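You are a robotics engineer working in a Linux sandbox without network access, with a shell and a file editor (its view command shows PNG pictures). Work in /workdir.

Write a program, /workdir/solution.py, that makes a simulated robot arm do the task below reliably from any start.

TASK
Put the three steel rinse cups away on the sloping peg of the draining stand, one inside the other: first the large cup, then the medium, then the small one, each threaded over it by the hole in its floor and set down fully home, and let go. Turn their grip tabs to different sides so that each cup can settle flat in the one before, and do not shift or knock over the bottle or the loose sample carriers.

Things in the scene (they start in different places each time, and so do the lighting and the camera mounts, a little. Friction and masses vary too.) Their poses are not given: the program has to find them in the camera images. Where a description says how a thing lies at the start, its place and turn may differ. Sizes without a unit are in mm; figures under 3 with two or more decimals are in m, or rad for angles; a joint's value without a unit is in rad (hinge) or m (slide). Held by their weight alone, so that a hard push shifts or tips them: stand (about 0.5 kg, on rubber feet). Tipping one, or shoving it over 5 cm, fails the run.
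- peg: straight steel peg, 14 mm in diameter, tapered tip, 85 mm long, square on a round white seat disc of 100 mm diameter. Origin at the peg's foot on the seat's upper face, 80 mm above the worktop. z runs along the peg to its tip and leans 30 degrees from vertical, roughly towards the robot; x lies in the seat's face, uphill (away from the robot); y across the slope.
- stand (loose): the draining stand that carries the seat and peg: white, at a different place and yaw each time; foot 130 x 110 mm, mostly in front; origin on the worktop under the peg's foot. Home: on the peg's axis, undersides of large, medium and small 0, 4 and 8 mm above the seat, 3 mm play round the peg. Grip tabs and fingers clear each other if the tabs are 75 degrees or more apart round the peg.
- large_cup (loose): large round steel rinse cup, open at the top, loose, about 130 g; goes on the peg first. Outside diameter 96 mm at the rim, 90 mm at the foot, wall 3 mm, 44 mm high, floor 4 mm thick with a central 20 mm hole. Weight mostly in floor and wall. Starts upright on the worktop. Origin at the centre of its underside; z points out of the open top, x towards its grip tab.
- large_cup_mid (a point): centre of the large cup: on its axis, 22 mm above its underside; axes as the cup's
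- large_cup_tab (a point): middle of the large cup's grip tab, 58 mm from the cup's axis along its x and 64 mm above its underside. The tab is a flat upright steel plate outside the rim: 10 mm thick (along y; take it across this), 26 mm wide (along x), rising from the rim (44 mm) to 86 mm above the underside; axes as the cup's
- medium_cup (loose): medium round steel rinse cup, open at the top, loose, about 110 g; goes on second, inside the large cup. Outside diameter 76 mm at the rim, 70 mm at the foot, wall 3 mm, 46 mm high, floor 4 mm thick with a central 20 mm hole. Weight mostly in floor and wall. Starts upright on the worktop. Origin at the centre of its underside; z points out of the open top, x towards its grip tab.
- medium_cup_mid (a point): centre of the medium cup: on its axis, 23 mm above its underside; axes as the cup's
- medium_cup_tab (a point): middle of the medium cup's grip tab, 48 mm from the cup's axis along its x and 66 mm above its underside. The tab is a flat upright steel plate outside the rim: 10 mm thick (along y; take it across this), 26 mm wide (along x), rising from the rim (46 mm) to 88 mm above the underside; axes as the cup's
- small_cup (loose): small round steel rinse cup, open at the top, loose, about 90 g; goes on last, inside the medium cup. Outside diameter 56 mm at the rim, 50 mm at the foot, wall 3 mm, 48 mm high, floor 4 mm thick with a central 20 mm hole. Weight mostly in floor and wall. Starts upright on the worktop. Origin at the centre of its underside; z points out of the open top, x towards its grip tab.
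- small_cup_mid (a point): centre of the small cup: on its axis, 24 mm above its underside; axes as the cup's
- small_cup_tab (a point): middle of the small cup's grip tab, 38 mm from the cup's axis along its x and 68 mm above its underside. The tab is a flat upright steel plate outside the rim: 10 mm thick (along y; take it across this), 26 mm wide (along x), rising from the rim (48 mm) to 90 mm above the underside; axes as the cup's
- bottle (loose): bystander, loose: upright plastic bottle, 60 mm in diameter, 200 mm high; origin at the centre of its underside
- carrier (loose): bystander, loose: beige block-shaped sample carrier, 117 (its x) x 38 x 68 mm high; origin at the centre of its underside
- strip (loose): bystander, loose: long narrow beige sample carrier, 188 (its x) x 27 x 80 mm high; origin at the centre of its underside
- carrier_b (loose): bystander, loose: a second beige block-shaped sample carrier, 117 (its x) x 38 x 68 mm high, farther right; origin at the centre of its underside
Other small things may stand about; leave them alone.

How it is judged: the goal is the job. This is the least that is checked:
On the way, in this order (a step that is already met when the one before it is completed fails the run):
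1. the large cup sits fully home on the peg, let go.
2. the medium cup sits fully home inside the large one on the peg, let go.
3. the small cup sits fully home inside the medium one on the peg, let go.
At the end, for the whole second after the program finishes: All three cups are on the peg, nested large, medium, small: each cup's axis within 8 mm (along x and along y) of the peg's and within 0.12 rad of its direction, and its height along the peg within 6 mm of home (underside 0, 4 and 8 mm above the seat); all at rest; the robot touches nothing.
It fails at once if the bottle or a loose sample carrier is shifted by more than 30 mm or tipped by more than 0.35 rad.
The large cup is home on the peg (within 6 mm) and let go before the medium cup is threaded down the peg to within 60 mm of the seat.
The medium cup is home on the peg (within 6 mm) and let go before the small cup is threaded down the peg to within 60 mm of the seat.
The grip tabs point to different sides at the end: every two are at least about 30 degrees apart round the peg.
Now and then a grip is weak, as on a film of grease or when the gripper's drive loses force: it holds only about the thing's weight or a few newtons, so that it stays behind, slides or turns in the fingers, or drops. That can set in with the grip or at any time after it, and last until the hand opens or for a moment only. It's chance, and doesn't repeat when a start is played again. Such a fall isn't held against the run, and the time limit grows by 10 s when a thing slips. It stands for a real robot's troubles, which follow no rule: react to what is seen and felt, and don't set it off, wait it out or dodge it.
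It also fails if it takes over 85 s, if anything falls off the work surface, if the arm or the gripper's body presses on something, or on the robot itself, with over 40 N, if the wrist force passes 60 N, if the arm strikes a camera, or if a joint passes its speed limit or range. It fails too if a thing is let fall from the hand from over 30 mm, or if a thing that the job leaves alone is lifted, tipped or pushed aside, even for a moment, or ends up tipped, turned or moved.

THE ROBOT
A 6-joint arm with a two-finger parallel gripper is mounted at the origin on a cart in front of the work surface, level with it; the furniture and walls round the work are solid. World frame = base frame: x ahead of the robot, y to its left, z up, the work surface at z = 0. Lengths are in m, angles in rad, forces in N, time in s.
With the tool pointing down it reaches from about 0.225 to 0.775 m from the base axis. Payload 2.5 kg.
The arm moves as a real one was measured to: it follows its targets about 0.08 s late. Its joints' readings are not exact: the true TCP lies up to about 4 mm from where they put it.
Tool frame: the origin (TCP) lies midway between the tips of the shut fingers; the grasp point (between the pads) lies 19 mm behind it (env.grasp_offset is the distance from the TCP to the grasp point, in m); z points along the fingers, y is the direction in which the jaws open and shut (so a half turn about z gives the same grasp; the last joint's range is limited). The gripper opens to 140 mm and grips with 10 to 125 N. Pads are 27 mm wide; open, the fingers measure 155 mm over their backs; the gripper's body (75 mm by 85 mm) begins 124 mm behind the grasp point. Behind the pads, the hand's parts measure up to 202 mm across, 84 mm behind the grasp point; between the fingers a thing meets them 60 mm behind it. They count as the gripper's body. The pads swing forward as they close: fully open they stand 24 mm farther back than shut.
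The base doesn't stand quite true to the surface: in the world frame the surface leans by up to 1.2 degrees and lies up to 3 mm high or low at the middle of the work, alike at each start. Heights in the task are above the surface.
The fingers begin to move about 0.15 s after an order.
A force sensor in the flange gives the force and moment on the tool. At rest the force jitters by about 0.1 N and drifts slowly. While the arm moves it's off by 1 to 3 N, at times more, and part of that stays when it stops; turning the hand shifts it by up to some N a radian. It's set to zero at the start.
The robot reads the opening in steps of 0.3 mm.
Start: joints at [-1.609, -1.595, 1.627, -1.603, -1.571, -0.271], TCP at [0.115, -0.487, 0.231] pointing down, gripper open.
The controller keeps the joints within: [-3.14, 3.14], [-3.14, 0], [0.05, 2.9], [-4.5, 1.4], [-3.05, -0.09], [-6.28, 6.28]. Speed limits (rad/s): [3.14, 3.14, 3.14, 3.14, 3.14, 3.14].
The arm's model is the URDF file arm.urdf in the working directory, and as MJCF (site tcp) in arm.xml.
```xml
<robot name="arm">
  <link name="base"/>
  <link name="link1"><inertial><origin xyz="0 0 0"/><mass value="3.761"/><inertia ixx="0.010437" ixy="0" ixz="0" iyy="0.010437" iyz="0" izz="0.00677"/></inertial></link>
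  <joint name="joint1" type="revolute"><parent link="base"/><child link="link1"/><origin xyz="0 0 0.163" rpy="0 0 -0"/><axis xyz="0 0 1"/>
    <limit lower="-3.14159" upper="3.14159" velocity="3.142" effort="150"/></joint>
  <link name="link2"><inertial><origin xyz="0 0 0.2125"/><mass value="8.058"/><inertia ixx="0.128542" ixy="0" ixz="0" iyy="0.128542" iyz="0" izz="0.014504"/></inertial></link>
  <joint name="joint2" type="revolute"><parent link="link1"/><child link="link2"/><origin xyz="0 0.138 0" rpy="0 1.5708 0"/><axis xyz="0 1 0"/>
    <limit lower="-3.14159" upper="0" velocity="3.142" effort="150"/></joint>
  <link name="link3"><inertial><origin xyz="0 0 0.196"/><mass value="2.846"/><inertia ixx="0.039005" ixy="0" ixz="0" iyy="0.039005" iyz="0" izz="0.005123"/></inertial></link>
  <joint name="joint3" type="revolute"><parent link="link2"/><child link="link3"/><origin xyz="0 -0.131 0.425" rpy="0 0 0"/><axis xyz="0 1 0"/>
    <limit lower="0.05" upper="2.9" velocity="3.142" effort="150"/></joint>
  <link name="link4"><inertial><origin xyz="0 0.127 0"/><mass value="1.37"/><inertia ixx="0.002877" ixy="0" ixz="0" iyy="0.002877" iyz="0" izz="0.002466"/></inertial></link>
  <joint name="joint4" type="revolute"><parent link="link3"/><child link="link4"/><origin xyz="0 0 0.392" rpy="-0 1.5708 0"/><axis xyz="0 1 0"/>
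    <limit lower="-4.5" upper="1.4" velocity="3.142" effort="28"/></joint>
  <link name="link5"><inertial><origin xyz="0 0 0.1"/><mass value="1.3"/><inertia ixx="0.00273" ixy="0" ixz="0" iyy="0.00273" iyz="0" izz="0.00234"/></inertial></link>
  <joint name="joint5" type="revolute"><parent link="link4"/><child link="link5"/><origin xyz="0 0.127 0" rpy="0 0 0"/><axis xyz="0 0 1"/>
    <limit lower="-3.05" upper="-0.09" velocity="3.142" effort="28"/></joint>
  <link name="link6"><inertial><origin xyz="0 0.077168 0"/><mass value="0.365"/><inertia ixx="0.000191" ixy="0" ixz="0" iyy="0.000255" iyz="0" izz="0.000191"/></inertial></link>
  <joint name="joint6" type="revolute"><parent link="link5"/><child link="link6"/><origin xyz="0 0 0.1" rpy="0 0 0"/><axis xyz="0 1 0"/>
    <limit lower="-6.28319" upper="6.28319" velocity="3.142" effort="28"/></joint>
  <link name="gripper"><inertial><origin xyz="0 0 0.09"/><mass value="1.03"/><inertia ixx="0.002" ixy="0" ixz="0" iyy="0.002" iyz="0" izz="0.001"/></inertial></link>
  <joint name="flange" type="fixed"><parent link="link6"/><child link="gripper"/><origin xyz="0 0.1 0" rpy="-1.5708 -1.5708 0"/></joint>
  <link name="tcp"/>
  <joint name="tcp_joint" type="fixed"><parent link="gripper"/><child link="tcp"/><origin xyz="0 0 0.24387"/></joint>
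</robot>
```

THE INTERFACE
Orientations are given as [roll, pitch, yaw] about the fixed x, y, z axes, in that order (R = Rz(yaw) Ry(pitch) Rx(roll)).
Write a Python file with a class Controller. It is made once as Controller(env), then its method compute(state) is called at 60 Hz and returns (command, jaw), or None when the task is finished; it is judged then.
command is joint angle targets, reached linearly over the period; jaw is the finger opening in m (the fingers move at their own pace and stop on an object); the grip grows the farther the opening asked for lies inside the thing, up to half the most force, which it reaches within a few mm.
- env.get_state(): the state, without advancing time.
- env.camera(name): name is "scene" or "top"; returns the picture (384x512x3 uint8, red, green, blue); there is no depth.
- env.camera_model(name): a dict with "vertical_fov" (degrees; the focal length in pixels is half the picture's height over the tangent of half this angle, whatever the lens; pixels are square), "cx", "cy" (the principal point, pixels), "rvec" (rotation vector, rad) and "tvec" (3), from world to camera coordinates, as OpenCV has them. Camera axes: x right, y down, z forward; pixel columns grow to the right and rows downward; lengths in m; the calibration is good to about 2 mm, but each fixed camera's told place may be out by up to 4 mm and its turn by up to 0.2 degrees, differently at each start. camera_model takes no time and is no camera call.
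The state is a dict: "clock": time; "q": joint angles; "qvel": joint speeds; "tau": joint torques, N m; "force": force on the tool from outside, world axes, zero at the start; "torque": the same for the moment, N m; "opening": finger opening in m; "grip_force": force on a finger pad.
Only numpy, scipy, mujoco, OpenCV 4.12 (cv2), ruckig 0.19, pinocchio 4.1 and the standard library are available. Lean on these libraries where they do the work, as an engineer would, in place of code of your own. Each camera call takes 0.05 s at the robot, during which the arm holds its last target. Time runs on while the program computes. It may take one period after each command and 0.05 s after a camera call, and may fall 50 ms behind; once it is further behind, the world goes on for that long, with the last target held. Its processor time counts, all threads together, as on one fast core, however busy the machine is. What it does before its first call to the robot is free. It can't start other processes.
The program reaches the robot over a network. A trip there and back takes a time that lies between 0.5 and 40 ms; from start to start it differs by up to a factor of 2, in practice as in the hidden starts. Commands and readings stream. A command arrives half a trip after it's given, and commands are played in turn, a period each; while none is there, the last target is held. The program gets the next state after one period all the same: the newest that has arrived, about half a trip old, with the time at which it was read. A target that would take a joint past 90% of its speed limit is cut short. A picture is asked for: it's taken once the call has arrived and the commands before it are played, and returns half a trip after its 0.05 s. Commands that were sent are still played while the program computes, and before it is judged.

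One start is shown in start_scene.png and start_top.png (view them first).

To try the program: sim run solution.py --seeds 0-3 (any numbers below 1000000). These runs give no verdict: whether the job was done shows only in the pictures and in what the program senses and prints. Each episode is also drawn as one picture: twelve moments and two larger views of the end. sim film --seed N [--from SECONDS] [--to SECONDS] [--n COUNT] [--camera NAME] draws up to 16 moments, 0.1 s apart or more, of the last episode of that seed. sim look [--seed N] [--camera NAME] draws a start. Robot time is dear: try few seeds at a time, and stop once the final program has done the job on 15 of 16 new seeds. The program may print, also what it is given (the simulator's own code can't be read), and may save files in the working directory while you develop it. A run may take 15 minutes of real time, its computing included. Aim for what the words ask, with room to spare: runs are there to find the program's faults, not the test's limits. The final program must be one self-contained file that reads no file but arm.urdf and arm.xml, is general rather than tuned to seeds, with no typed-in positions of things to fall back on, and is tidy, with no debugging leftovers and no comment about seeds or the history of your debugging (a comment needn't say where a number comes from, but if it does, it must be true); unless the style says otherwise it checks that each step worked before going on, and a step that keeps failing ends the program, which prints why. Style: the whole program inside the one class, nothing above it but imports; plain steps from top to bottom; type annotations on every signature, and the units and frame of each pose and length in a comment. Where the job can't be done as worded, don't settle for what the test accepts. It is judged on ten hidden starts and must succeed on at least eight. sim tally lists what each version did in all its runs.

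View /workdir/start_scene.png

View /workdir/start_top.png

```bash
cd /workdir; ls -la; cat arm.xml; sim --help; nproc; python -V
```

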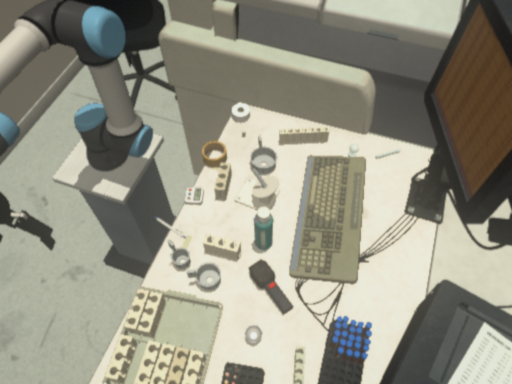

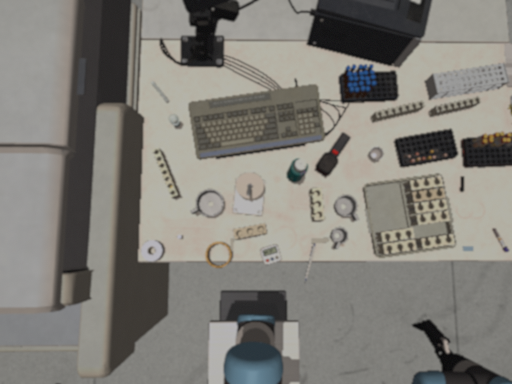

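```text
total 500
drwxr-xr-x  3 agent agent   4096 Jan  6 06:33 .
drwxr-xr-x 23 root  root    4096 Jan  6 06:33 ..
-rw-r--r--  1 agent agent   2854 Jan  1  1970 arm.urdf
-rw-r--r--  1 agent agent   1910 Jan  1  1970 arm.xml
drwxr-xr-x  2 agent agent   4096 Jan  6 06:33 pics
-rw-r--r--  1 agent agent 260524 Jan  1  1970 start_scene.png
-rw-r--r--  1 agent agent 228083 Jan  1  1970 start_top.png
<mujoco model="arm">
  <compiler angle="radian" eulerseq="XYZ"/>
  <worldbody>
    <body name="link1" pos="0 0 0.163" euler="0 0 -0">
      <joint name="joint1" axis="0 0 1" range="-3.14159 3.14159" armature="2.92"/>
      <inertial pos="0 0 0" mass="3.761" fullinertia="0.010437 0.010437 0.00677 0 0 0"/>
      <body name="link2" pos="0 0.138 0" euler="0 1.5708 0">
        <joint name="joint2" axis="0 1 0" range="-3.14159 0" armature="2.93"/>
        <inertial pos="0 0 0.2125" mass="8.058" fullinertia="0.128542 0.128542 0.014504 0 0 0"/>
        <body name="link3" pos="0 -0.131 0.425" euler="0 0 0">
          <joint name="joint3" axis="0 1 0" range="0.05 2.9" armature="2.59"/>
          <inertial pos="0 0 0.196" mass="2.846" fullinertia="0.039005 0.039005 0.005123 0 0 0"/>
          <body name="link4" pos="0 0 0.392" euler="-0 1.5708 0">
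            <joint name="joint4" axis="0 1 0" range="-4.5 1.4" armature="0.304"/>
            <inertial pos="0 0.127 0" mass="1.37" fullinertia="0.002877 0.002877 0.002466 0 0 0"/>
            <body name="link5" pos="0 0.127 0" euler="0 0 0">
              <joint name="joint5" axis="0 0 1" range="-3.05 -0.09" armature="0.299"/>
              <inertial pos="0 0 0.1" mass="1.3" fullinertia="0.00273 0.00273 0.00234 0 0 0"/>
              <body name="link6" pos="0 0 0.1" euler="0 0 0">
                <joint name="joint6" axis="0 1 0" range="-6.28319 6.28319" armature="0.292"/>
                <inertial pos="0 0.077168 0" mass="0.365" fullinertia="0.000191 0.000255 0.000191 0 0 0"/>
                <body name="gripper" pos="0 0.1 0" euler="-1.5708 -1.5708 0">
                  <inertial pos="0 0 0.090" mass="1.03" diaginertia="0.002 0.002 0.001"/>
                  <site name="tcp" pos="0 0 0.24387"/>
                </body>
              </body>
            </body>
          </body>
        </body>
      </body>
    </body>
  </worldbody>
</mujoco>usage: sim [-h] {run,look,film,tally} ...

positional arguments:
  {run,look,film,tally}

options:
  -h, --help            show this help message and exit
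4
Python 3.13.15
```

```bash
cd /workdir; for c in run look film tally; do sim $c --help; done; ls pics; python -c "
import cv2
for n,(x0,y0,x1,y1) in {'scene':(150,110,320,310),'top':(170,140,370,280)}.items():
    im=cv2.imread(f'start_{n}.png')[y0:y1,x0:x1]
    cv2.imwrite(f'/tmp/z_{n}.png',cv2.resize(im,None,fx=6,fy=6,interpolation=cv2.INTER_CUBIC))
"; pip list 2>/dev/null
```

View /tmp/z_scene.png

View /tmp/z_top.png

```text
usage: sim run [-h] [--seeds SEEDS] [--film] program

positional arguments:
  program

options:
  -h, --help     show this help message and exit
  --seeds SEEDS
  --film
usage: sim look [-h] [--seed SEED] [--camera CAMERA]

options:
  -h, --help       show this help message and exit
  --seed SEED
  --camera CAMERA
usage: sim film [-h] [--seed SEED] [--from START] [--to STOP] [--n N]
                [--camera CAMERA]

options:
  -h, --help       show this help message and exit
  --seed SEED
  --from START
  --to STOP
  --n N
  --camera CAMERA
usage: sim tally [-h] [program]

positional arguments:
  program

options:
  -h, --help  show this help message and exit
```

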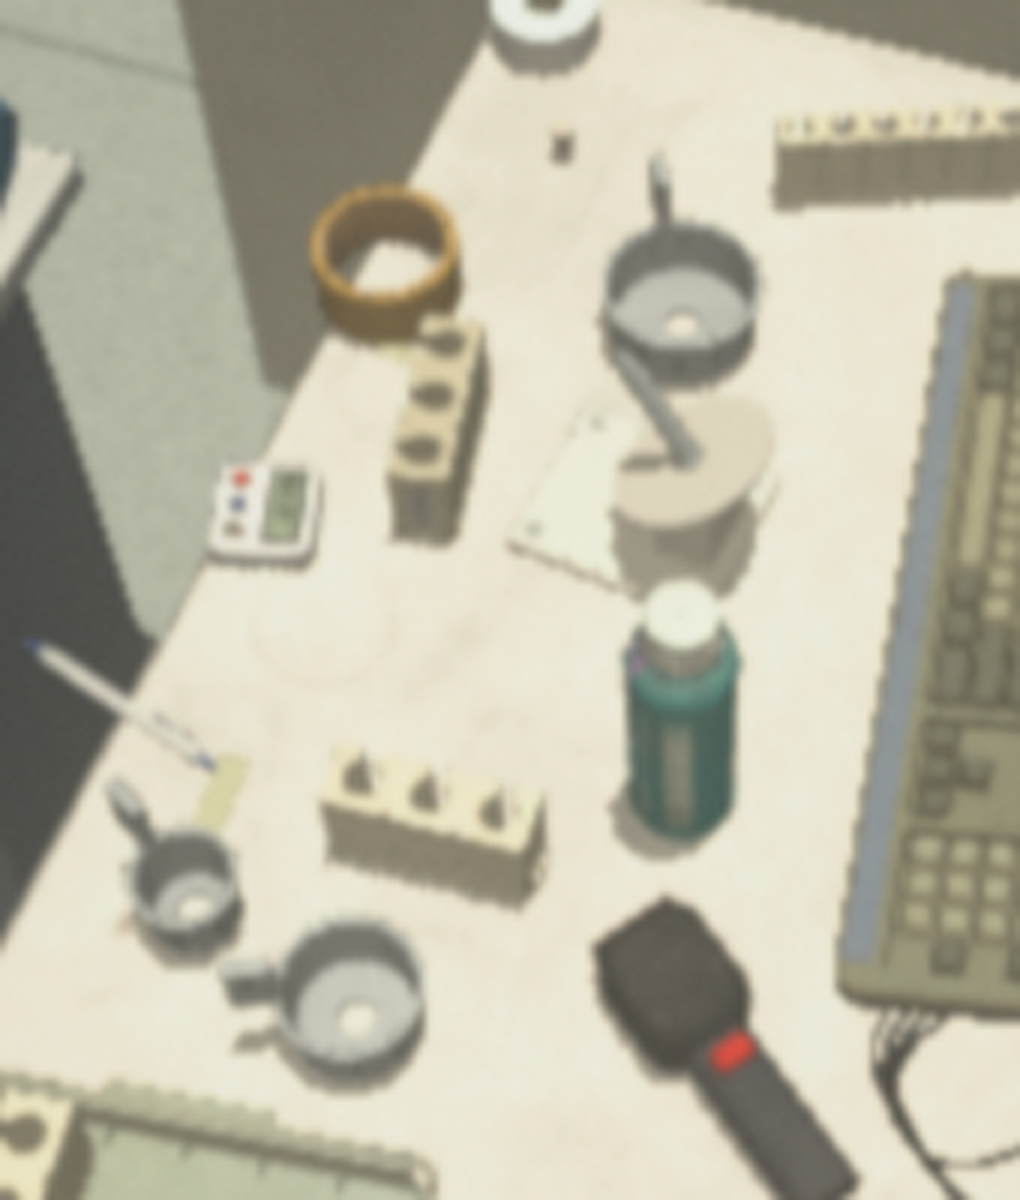

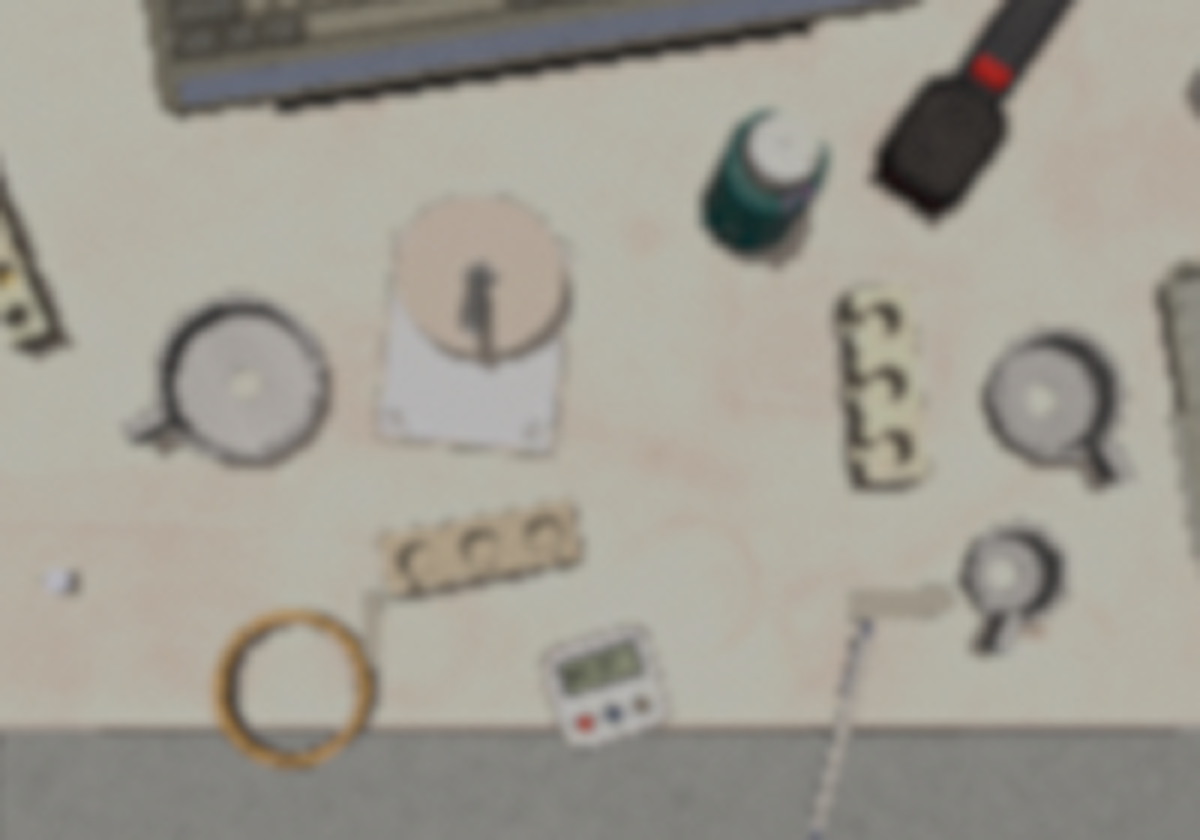

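```bash
cd /workdir; mkdir -p dev; cat > dev/cap.py <<'E'
import numpy as np, pickle, time, os, glob
class Controller:
    def __init__(s, env):
        s.env=env
        d={'st':env.get_state(),'go':env.grasp_offset}
        for n in ('scene','top'):
            d[n]=[env.camera(n) for _ in range(3)]; d[n+'_m']=env.camera_model(n)
            print(n,d[n+'_m'])
        print(d['st'], d['go'], env.get_state()['clock'],os.getcwd())
        pickle.dump(d,open('dev/cap_%d.pkl'%time.time_ns(),'wb'))
    def compute(s,st): return None
E
time sim run dev/cap.py --seeds 0-3; ls dev pics
```

```text
seed 0: ran (1.63 s)
  peaks (forces smoothed over 0.04 s; joint_speed as a share of its limit): {'wrist_N': 0.02, 'joint_speed': 0.0}
  printed:
    scene {'vertical_fov': 47.090309591962324, 'cx': 257.6086847774285, 'cy': 191.1302775715115, 'rvec': array([ 2.50335832,  0.4270478 , -0.17350741]), 'tvec': array([-0.53753633, -0.12108856,  1.67136699])}
    top {'vertical_fov': 53.48225838356655, 'cx': 259.92459731330666, 'cy': 192.75818444160507, 'rvec': array([ 2.17136027, -2.16203259,  0.12234158]), 'tvec': array([0.00696283, 0.61306098, 1.32258579])}
    {'clock': 0.0, 'q': array([-1.609308, -1.5945  ,  1.6272  , -1.6035  , -1.5708  , -0.271308]), 'qvel': array([ 0.00079251, -0.00029982, -0.00140634, -0.00105782, -0.00117073,
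            0.00014341]), 'tau': array([ 3.18917163e-01, -2.27950646e+01, -2.37035746e+01, -2.65008002e+00,
            2.29725678e-02,  5.33477736e-03]), 'force': array([0., 0., 0.]), 'torque': array([-5.76904774e-05, -8.11723448e-04,  4.91019955e-04]), 'grip_force': 0.0, 'opening': 0.140054} 0.0188 0.3333 /workdir
seed 1: ran (1.62 s)
  peaks (forces smoothed over 0.04 s; joint_speed as a share of its limit): {'wrist_N': 0.02, 'joint_speed': 0.0}
  printed:
    scene {'vertical_fov': 47.090309591962324, 'cx': 257.6086847774285, 'cy': 191.1302775715115, 'rvec': array([ 2.50833243,  0.42551409, -0.14814653]), 'tvec': array([-0.5875419 , -0.12160237,  1.65772193])}
    top {'vertical_fov': 53.48225838356655, 'cx': 259.92459731330666, 'cy': 192.75818444160507, 'rvec': array([ 2.16152496, -2.20274596,  0.10198371]), 'tvec': array([5.34815268e-04, 5.82094364e-01, 1.33422293e+00])}
    {'clock': 0.0, 'q': array([-1.609296, -1.5945  ,  1.6272  , -1.6035  , -1.5708  , -0.271296]), 'qvel': array([-0.00018006,  0.00038578, -0.00119891, -0.00053101,  0.00153564,
            0.00137058]), 'tau': array([ 3.21785943e-01, -2.28124121e+01, -2.36970271e+01, -2.64811540e+00,
            3.75912318e-02,  1.23625036e-02]), 'force': array([0., 0., 0.]), 'torque': array([0.00940834, 0.00627186, 0.00354516]), 'grip_force': 0.0, 'opening': 0.140054} 0.0188 0.3167 /workdir
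seed 2: ran (1.63 s)
  peaks (forces smoothed over 0.04 s; joint_speed as a share of its limit): {'wrist_N': 0.02, 'joint_speed': 0.0}
  printed:
    scene {'vertical_fov': 47.090309591962324, 'cx': 257.6086847774285, 'cy': 191.1302775715115, 'rvec': array([ 2.50693954,  0.45717858, -0.14944161]), 'tvec': array([-0.5455823 , -0.14724862,  1.67367293])}
    top {'vertical_fov': 53.48225838356655, 'cx': 259.92459731330666, 'cy': 192.75818444160507, 'rvec': array([ 2.13455097, -2.19786115,  0.11121777]), 'tvec': array([0.01437489, 0.59647992, 1.35047244])}
    {'clock': 0.0, 'q': array([-1.609296, -1.5945  ,  1.6272  , -1.6035  , -1.5708  , -0.271296]), 'qvel': array([-3.55450748e-04, -4.92320955e-04,  8.96455019e-04,  3.49636808e-05,
            8.54165119e-04, -8.90735641e-04]), 'tau': array([ 3.18964687e-01, -2.28240733e+01, -2.37040916e+01, -2.65034375e+00,
            2.41729562e-02, -9.48625031e-03]), 'force': array([0., 0., 0.]), 'torque': array([-0.00014443,  0.00136683,  0.00103071]), 'grip_force': 0.0, 'opening': 0.140054} 0.0188 0.3333 /workdir
seed 3: ran (1.62 s)
  peaks (forces smoothed over 0.04 s; joint_speed as a share of its limit): {'wrist_N': 0.02, 'joint_speed': 0.0}
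  printed:
    scene {'vertical_fov': 47.090309591962324, 'cx': 257.6086847774285, 'cy': 191.1302775715115, 'rvec': array([ 2.49235401,  0.47660886, -0.14697942]), 'tvec': array([-0.55300897, -0.13072118,  1.67517625])}
    top {'vertical_fov': 53.48225838356655, 'cx': 259.92459731330666, 'cy': 192.75818444160507, 'rvec': array([ 2.15900413, -2.1866817 ,  0.09728312]), 'tvec': array([0.00585179, 0.59437157, 1.35168014])}
    {'clock': 0.0, 'q': array([-1.609296, -1.5945  ,  1.6272  , -1.6035  , -1.5708  , -0.271296]), 'qvel': array([-0.00058707,  0.00084056,  0.000156  ,  0.00031493, -0.00027587,
           -0.00056046]), 'tau': array([ 3.07892364e-01, -2.28436652e+01, -2.37070719e+01, -2.63550199e+00,
            3.04156305e-02, -1.85400529e-03]), 'force': array([0., 0., 0.]), 'torque': array([-0.00740666,  0.00116009,  0.00564628]), 'grip_force': 0.0, 'opening': 0.140054} 0.0188 0.3167 /workdir
4 run
dev:
cap.py
cap_1799217270991056746.pkl
cap_1799217271284585929.pkl
cap_1799217271353718003.pkl
cap_1799217271550895287.pkl

pics:

real	0m14.364s
user	0m0.044s
sys	0m0.004s
```

```bash
cd /workdir; sim run dev/cap.py --seeds 4-15 >/dev/null; ls pics; cat > dev/mont.py <<'E'
import pickle,glob,cv2,numpy as np
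D=[pickle.load(open(f,'rb')) for f in sorted(glob.glob('dev/cap_*.pkl'))]
for n,(x0,y0,x1,y1) in {'scene':(130,100,330,320),'top':(150,140,390,280)}.items():
    ims=[cv2.resize(d[n][0][y0:y1,x0:x1,::-1],None,fx=2,fy=2,interpolation=cv2.INTER_CUBIC) for d in D]
    cv2.imwrite(f'/tmp/m_{n}.png',np.vstack([np.hstack(ims[i:i+4]) for i in range(0,16,4)]))
    print(np.std(D[0][n][0].astype(float)-D[0][n][1])/1.414)
    for d in D[:4]:
        m=d[n+'_m'];R=cv2.Rodrigues(m['rvec'])[0];print(-R.T@m['tvec'])
E
python dev/mont.py
```

View /tmp/m_top.png

View /tmp/m_scene.png

```text
0.7312958975589571
[ 0.91475608 -0.7814715   1.28862648]
[ 0.89550069 -0.80117388  1.29488309]
[ 0.8993957  -0.79927923  1.28425677]
[ 0.90445229 -0.78994302  1.29887586]
0.6038057428833962
[0.46711528 0.00240796 1.37868868]
[ 0.45195938 -0.00411784  1.40552002]
[0.4649008  0.01385811 1.38159351]
[ 0.46738452 -0.004676    1.40067157]
```

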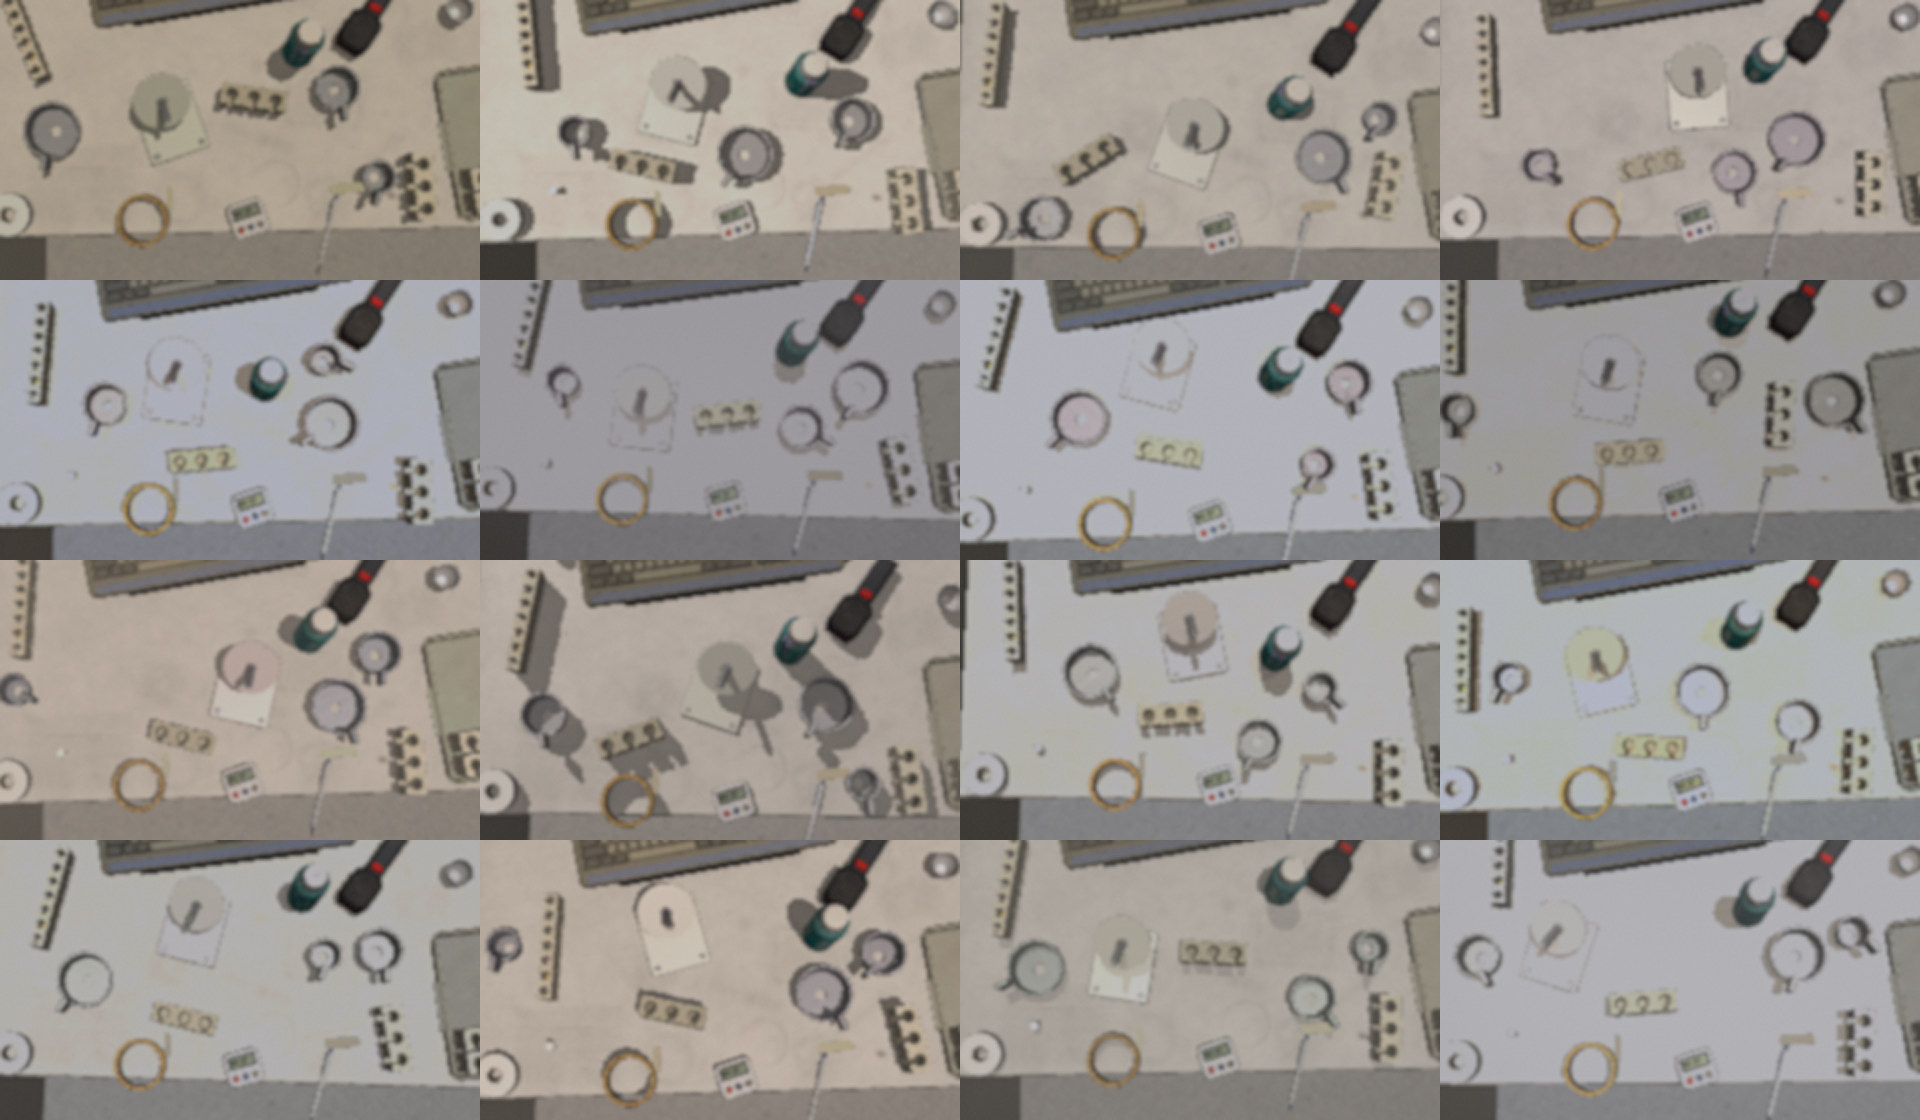

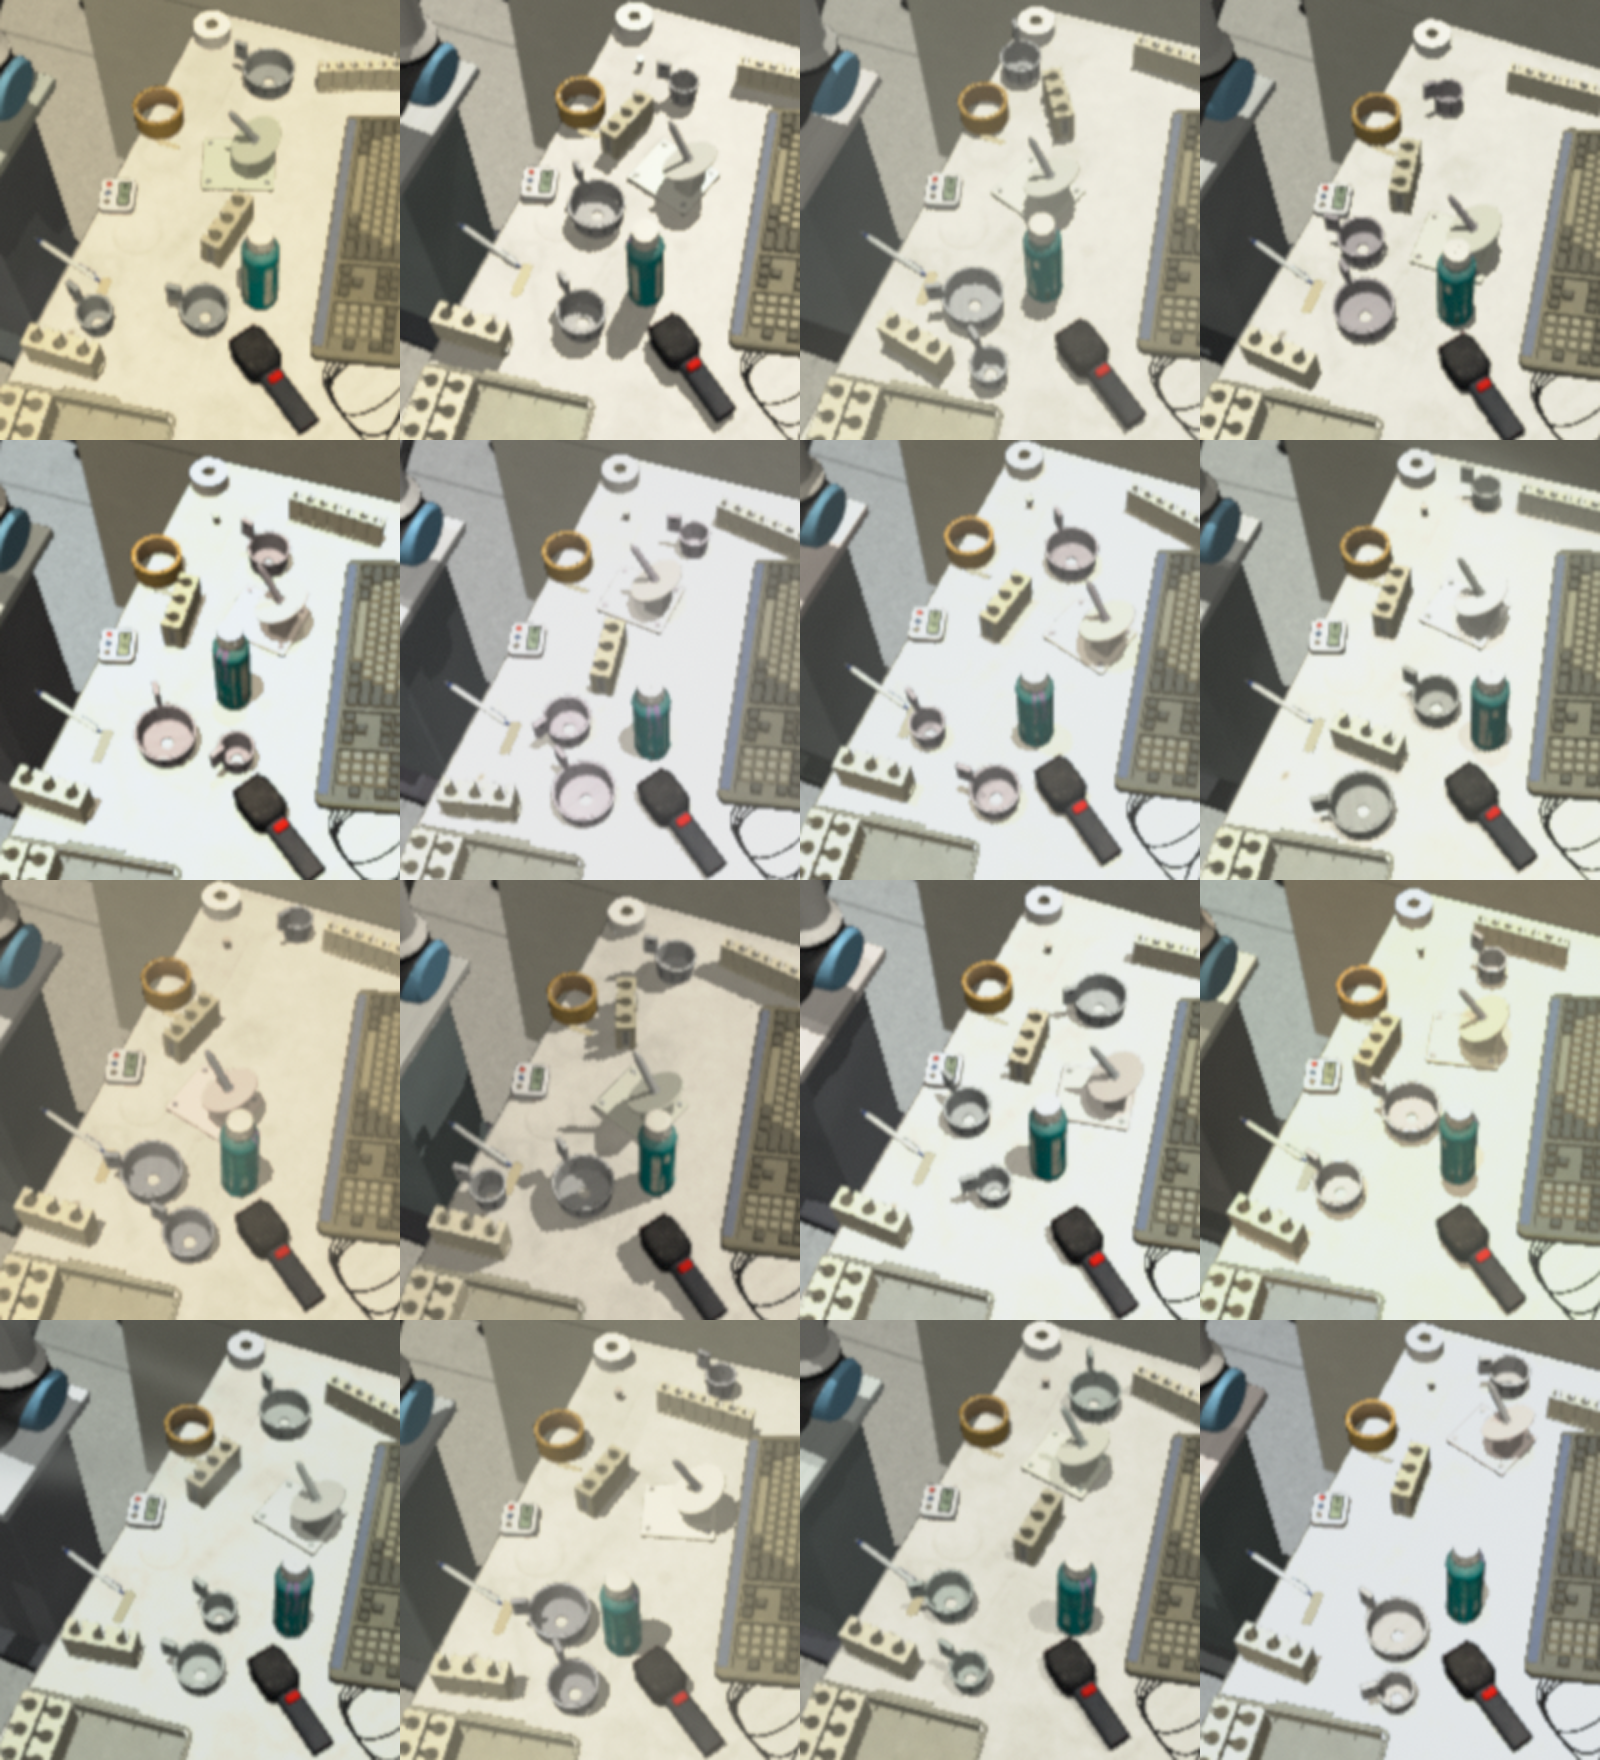

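View /tmp/a.png

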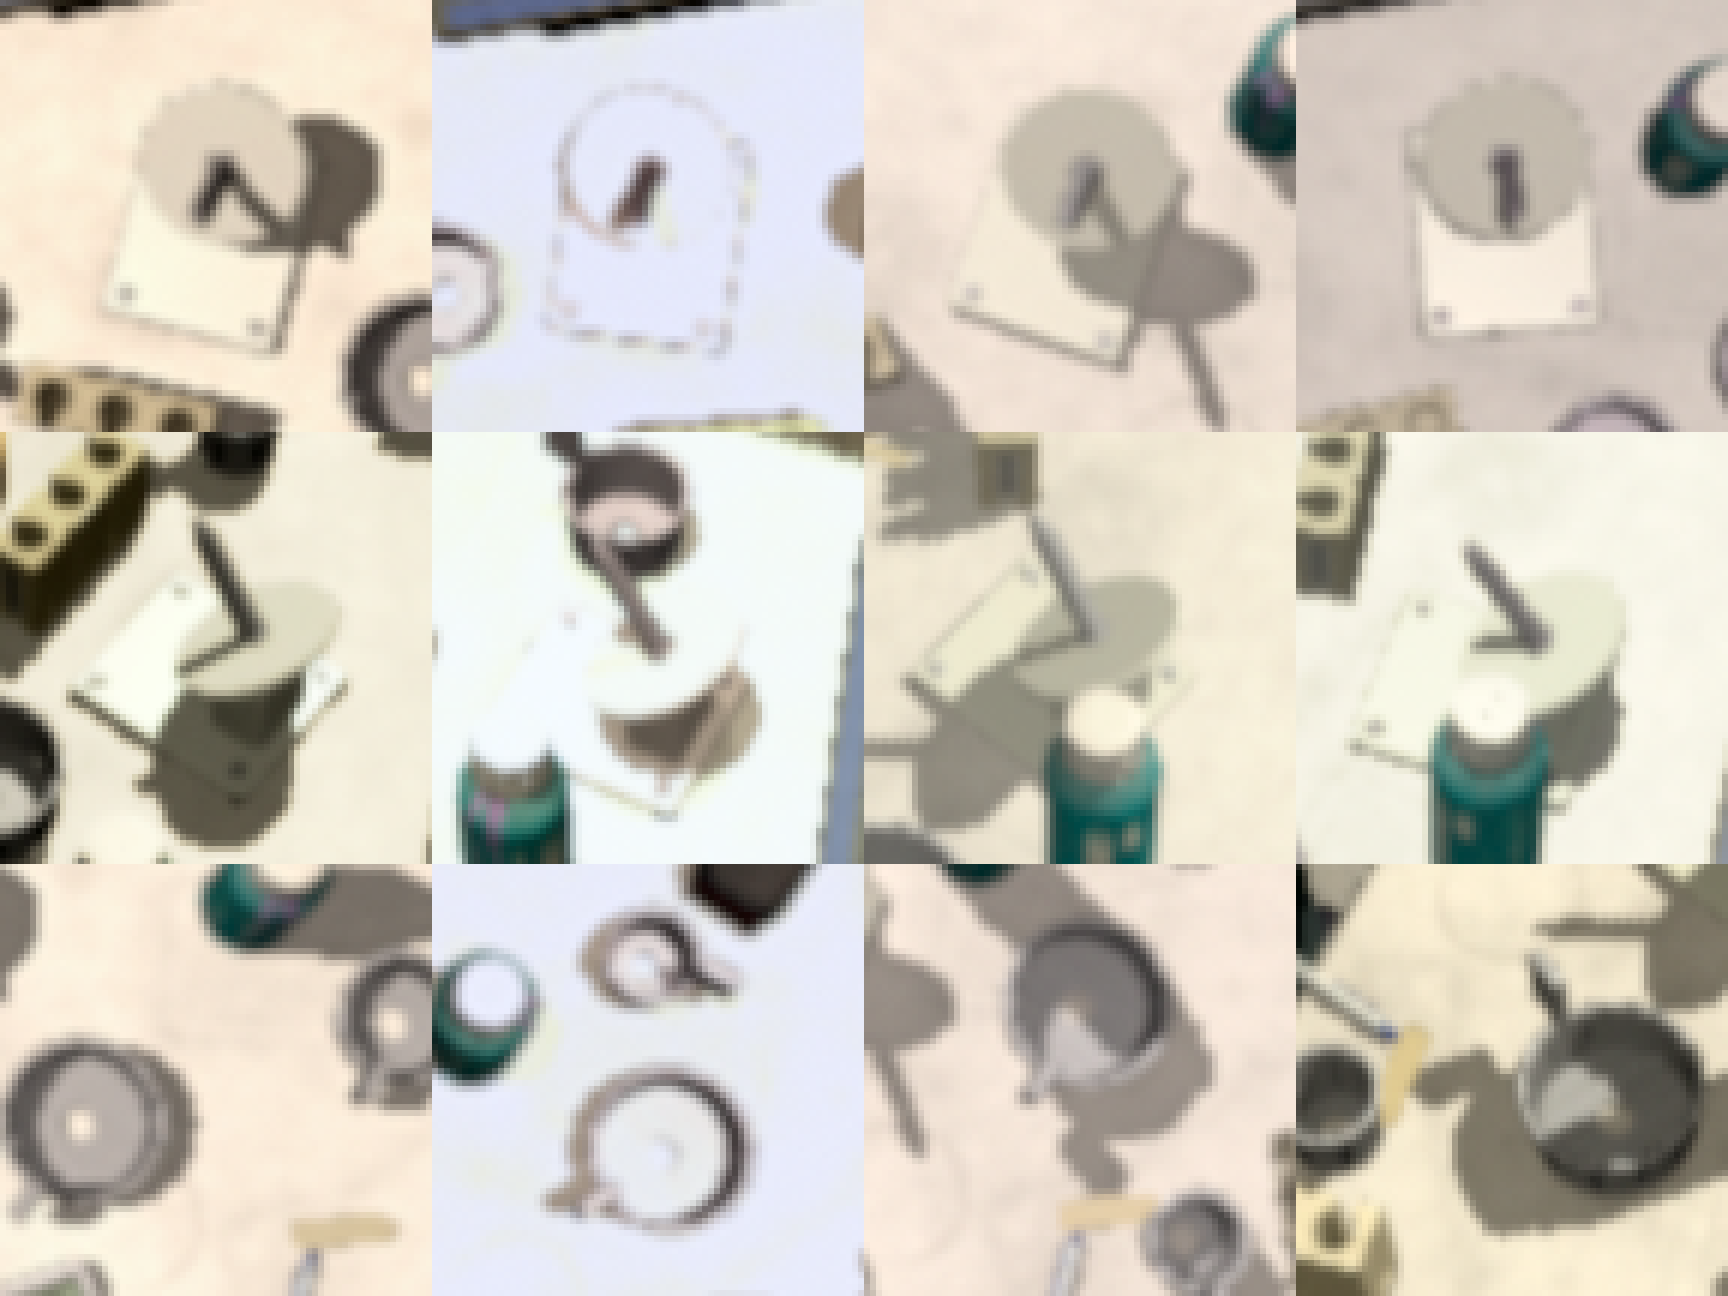

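```bash
cd /workdir; cat > dev/b.py <<'E'
import mujoco,numpy as np,time
def lathe(prof,n=24):
    a=np.arange(n)*2*np.pi/n
    v=np.array([[r*np.cos(t),r*np.sin(t),z] for r,z in prof for t in a]);f=[]
    k=len(prof)
    for i in range(k):
        for j in range(n):
            A,B,C,D=i*n+j,i*n+(j+1)%n,(i+1)%k*n+(j+1)%n,(i+1)%k*n+j
            f+=[A,B,C,A,C,D]
    return v,f
for n in (16,24):
  s=mujoco.MjSpec()
  v,f=lathe([(.01,0),(.045,0),(.048,.044),(.045,.044),(.042,.004),(.01,.004)],n)
  s.add_mesh(name='c',uservert=v.ravel(),userface=f)
  for i in range(4):
    b=s.worldbody.add_body(mocap=True,pos=[i*.2,0,0]);b.add_geom(type=mujoco.mjtGeom.mjGEOM_MESH,meshname='c');b.add_geom(type=mujoco.mjtGeom.mjGEOM_BOX,size=[.013,.005,.021],pos=[.058,0,.065])
  s.worldbody.add_geom(type=mujoco.mjtGeom.mjGEOM_PLANE,size=[2,2,1])
  m=s.compile();d=mujoco.MjData(m);mujoco.mj_forward(m,d)
  g=np.linspace(-.085,.085,100);P=np.stack([*np.meshgrid(g,g),np.zeros((100,100))],-1).reshape(-1,3)
  o=np.array([.4,-.8,1.3]);V=(P-o).ravel();N=len(P)
  gi=np.zeros(N,np.int32);di=np.zeros(N);no=np.zeros(3*N)
  t=time.time()
  for _ in range(10): mujoco.mj_multiRay(m,d,o,V,None,True,-1,gi,di,no,N,10)
  print((time.time()-t)/10,np.bincount(gi+1))
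E
python dev/b.py
```

View /workdir/pics/look_1.png

```text
0.006157493591308594 [   0 6438 3153  409]
0.007618904113769531 [   0 6405 3186  409]
```

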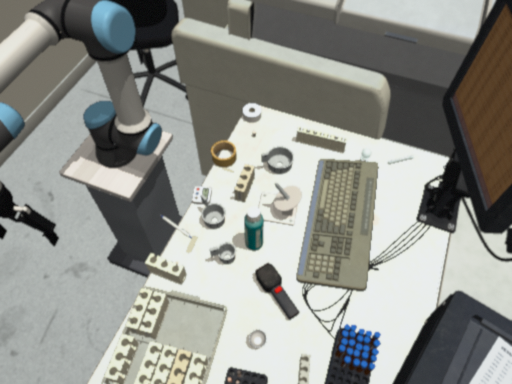

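```bash
cd /workdir; cat > dev/o.py <<'E'
import pickle,glob,cv2,numpy as np,time
from scipy import ndimage as ni
D=[pickle.load(open(f,'rb')) for f in sorted(glob.glob('dev/cap_*.pkl'))]
def proj(m,P):
    R=cv2.Rodrigues(m['rvec'])[0];f=192/np.tan(np.radians(m['vertical_fov'])/2)
    c=P@R.T+m['tvec'];return (c[...,:2]/c[...,2:]*f+[m['cx'],m['cy']]).astype('f4')
S=.003
X,Y=np.meshgrid(np.arange(.8,.15,-S),np.arange(.55,-.55,-S),indexing='ij')
def ortho(d,n,z,im=None):
    return cv2.remap(np.mean(d[n],0).astype('f4') if im is None else im,proj(d[n+'_m'],np.stack([X,Y,X*0+z],-1)),None,cv2.INTER_LINEAR)
out=[]
for d in D:
    vis=ortho(d,'top',.022).astype('uint8')[...,::-1].copy()
    for r,col in ((.045,(0,0,255)),(.035,(0,255,0)),(.025,(255,0,0))):
        k=int((r+.014)/S);g=np.arange(-k,k+1)*S;rr=np.hypot(*np.meshgrid(g,g))
        sc=0
        for n,w in (('top',.004),('scene',.007)):
            T=-np.exp(-((rr-r)/w)**2/2).astype('f4');M=(rr<r+.014).astype('f4')
            o=ortho(d,n,.024).mean(-1)
            s=cv2.matchTemplate(np.pad(o,k,'edge'),T,cv2.TM_CCOEFF_NORMED,mask=M)
            sc=sc+ni.maximum_filter(np.nan_to_num(s),3)/2
        for i in range(3):
            a,b=np.unravel_index(sc.argmax(),sc.shape)
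            cv2.circle(vis,(int(b),int(a)),int(r/S),col,1) if i==0 else None
            cv2.putText(vis,'%d:%d'%(i,sc[a,b]*100),(int(b)-10,int(a)+int((r-.035)*900)),0,.33,col)
            sc[max(a-8,0):a+9,max(b-8,0):b+9]=-1
    out.append(vis)
cv2.imwrite('/tmp/a.png',cv2.resize(np.vstack([np.hstack(out[i:i+4]) for i in range(0,16,4)]),None,fx=1.35,fy=1.35))
E
python dev/o.py
```

View /tmp/a.png

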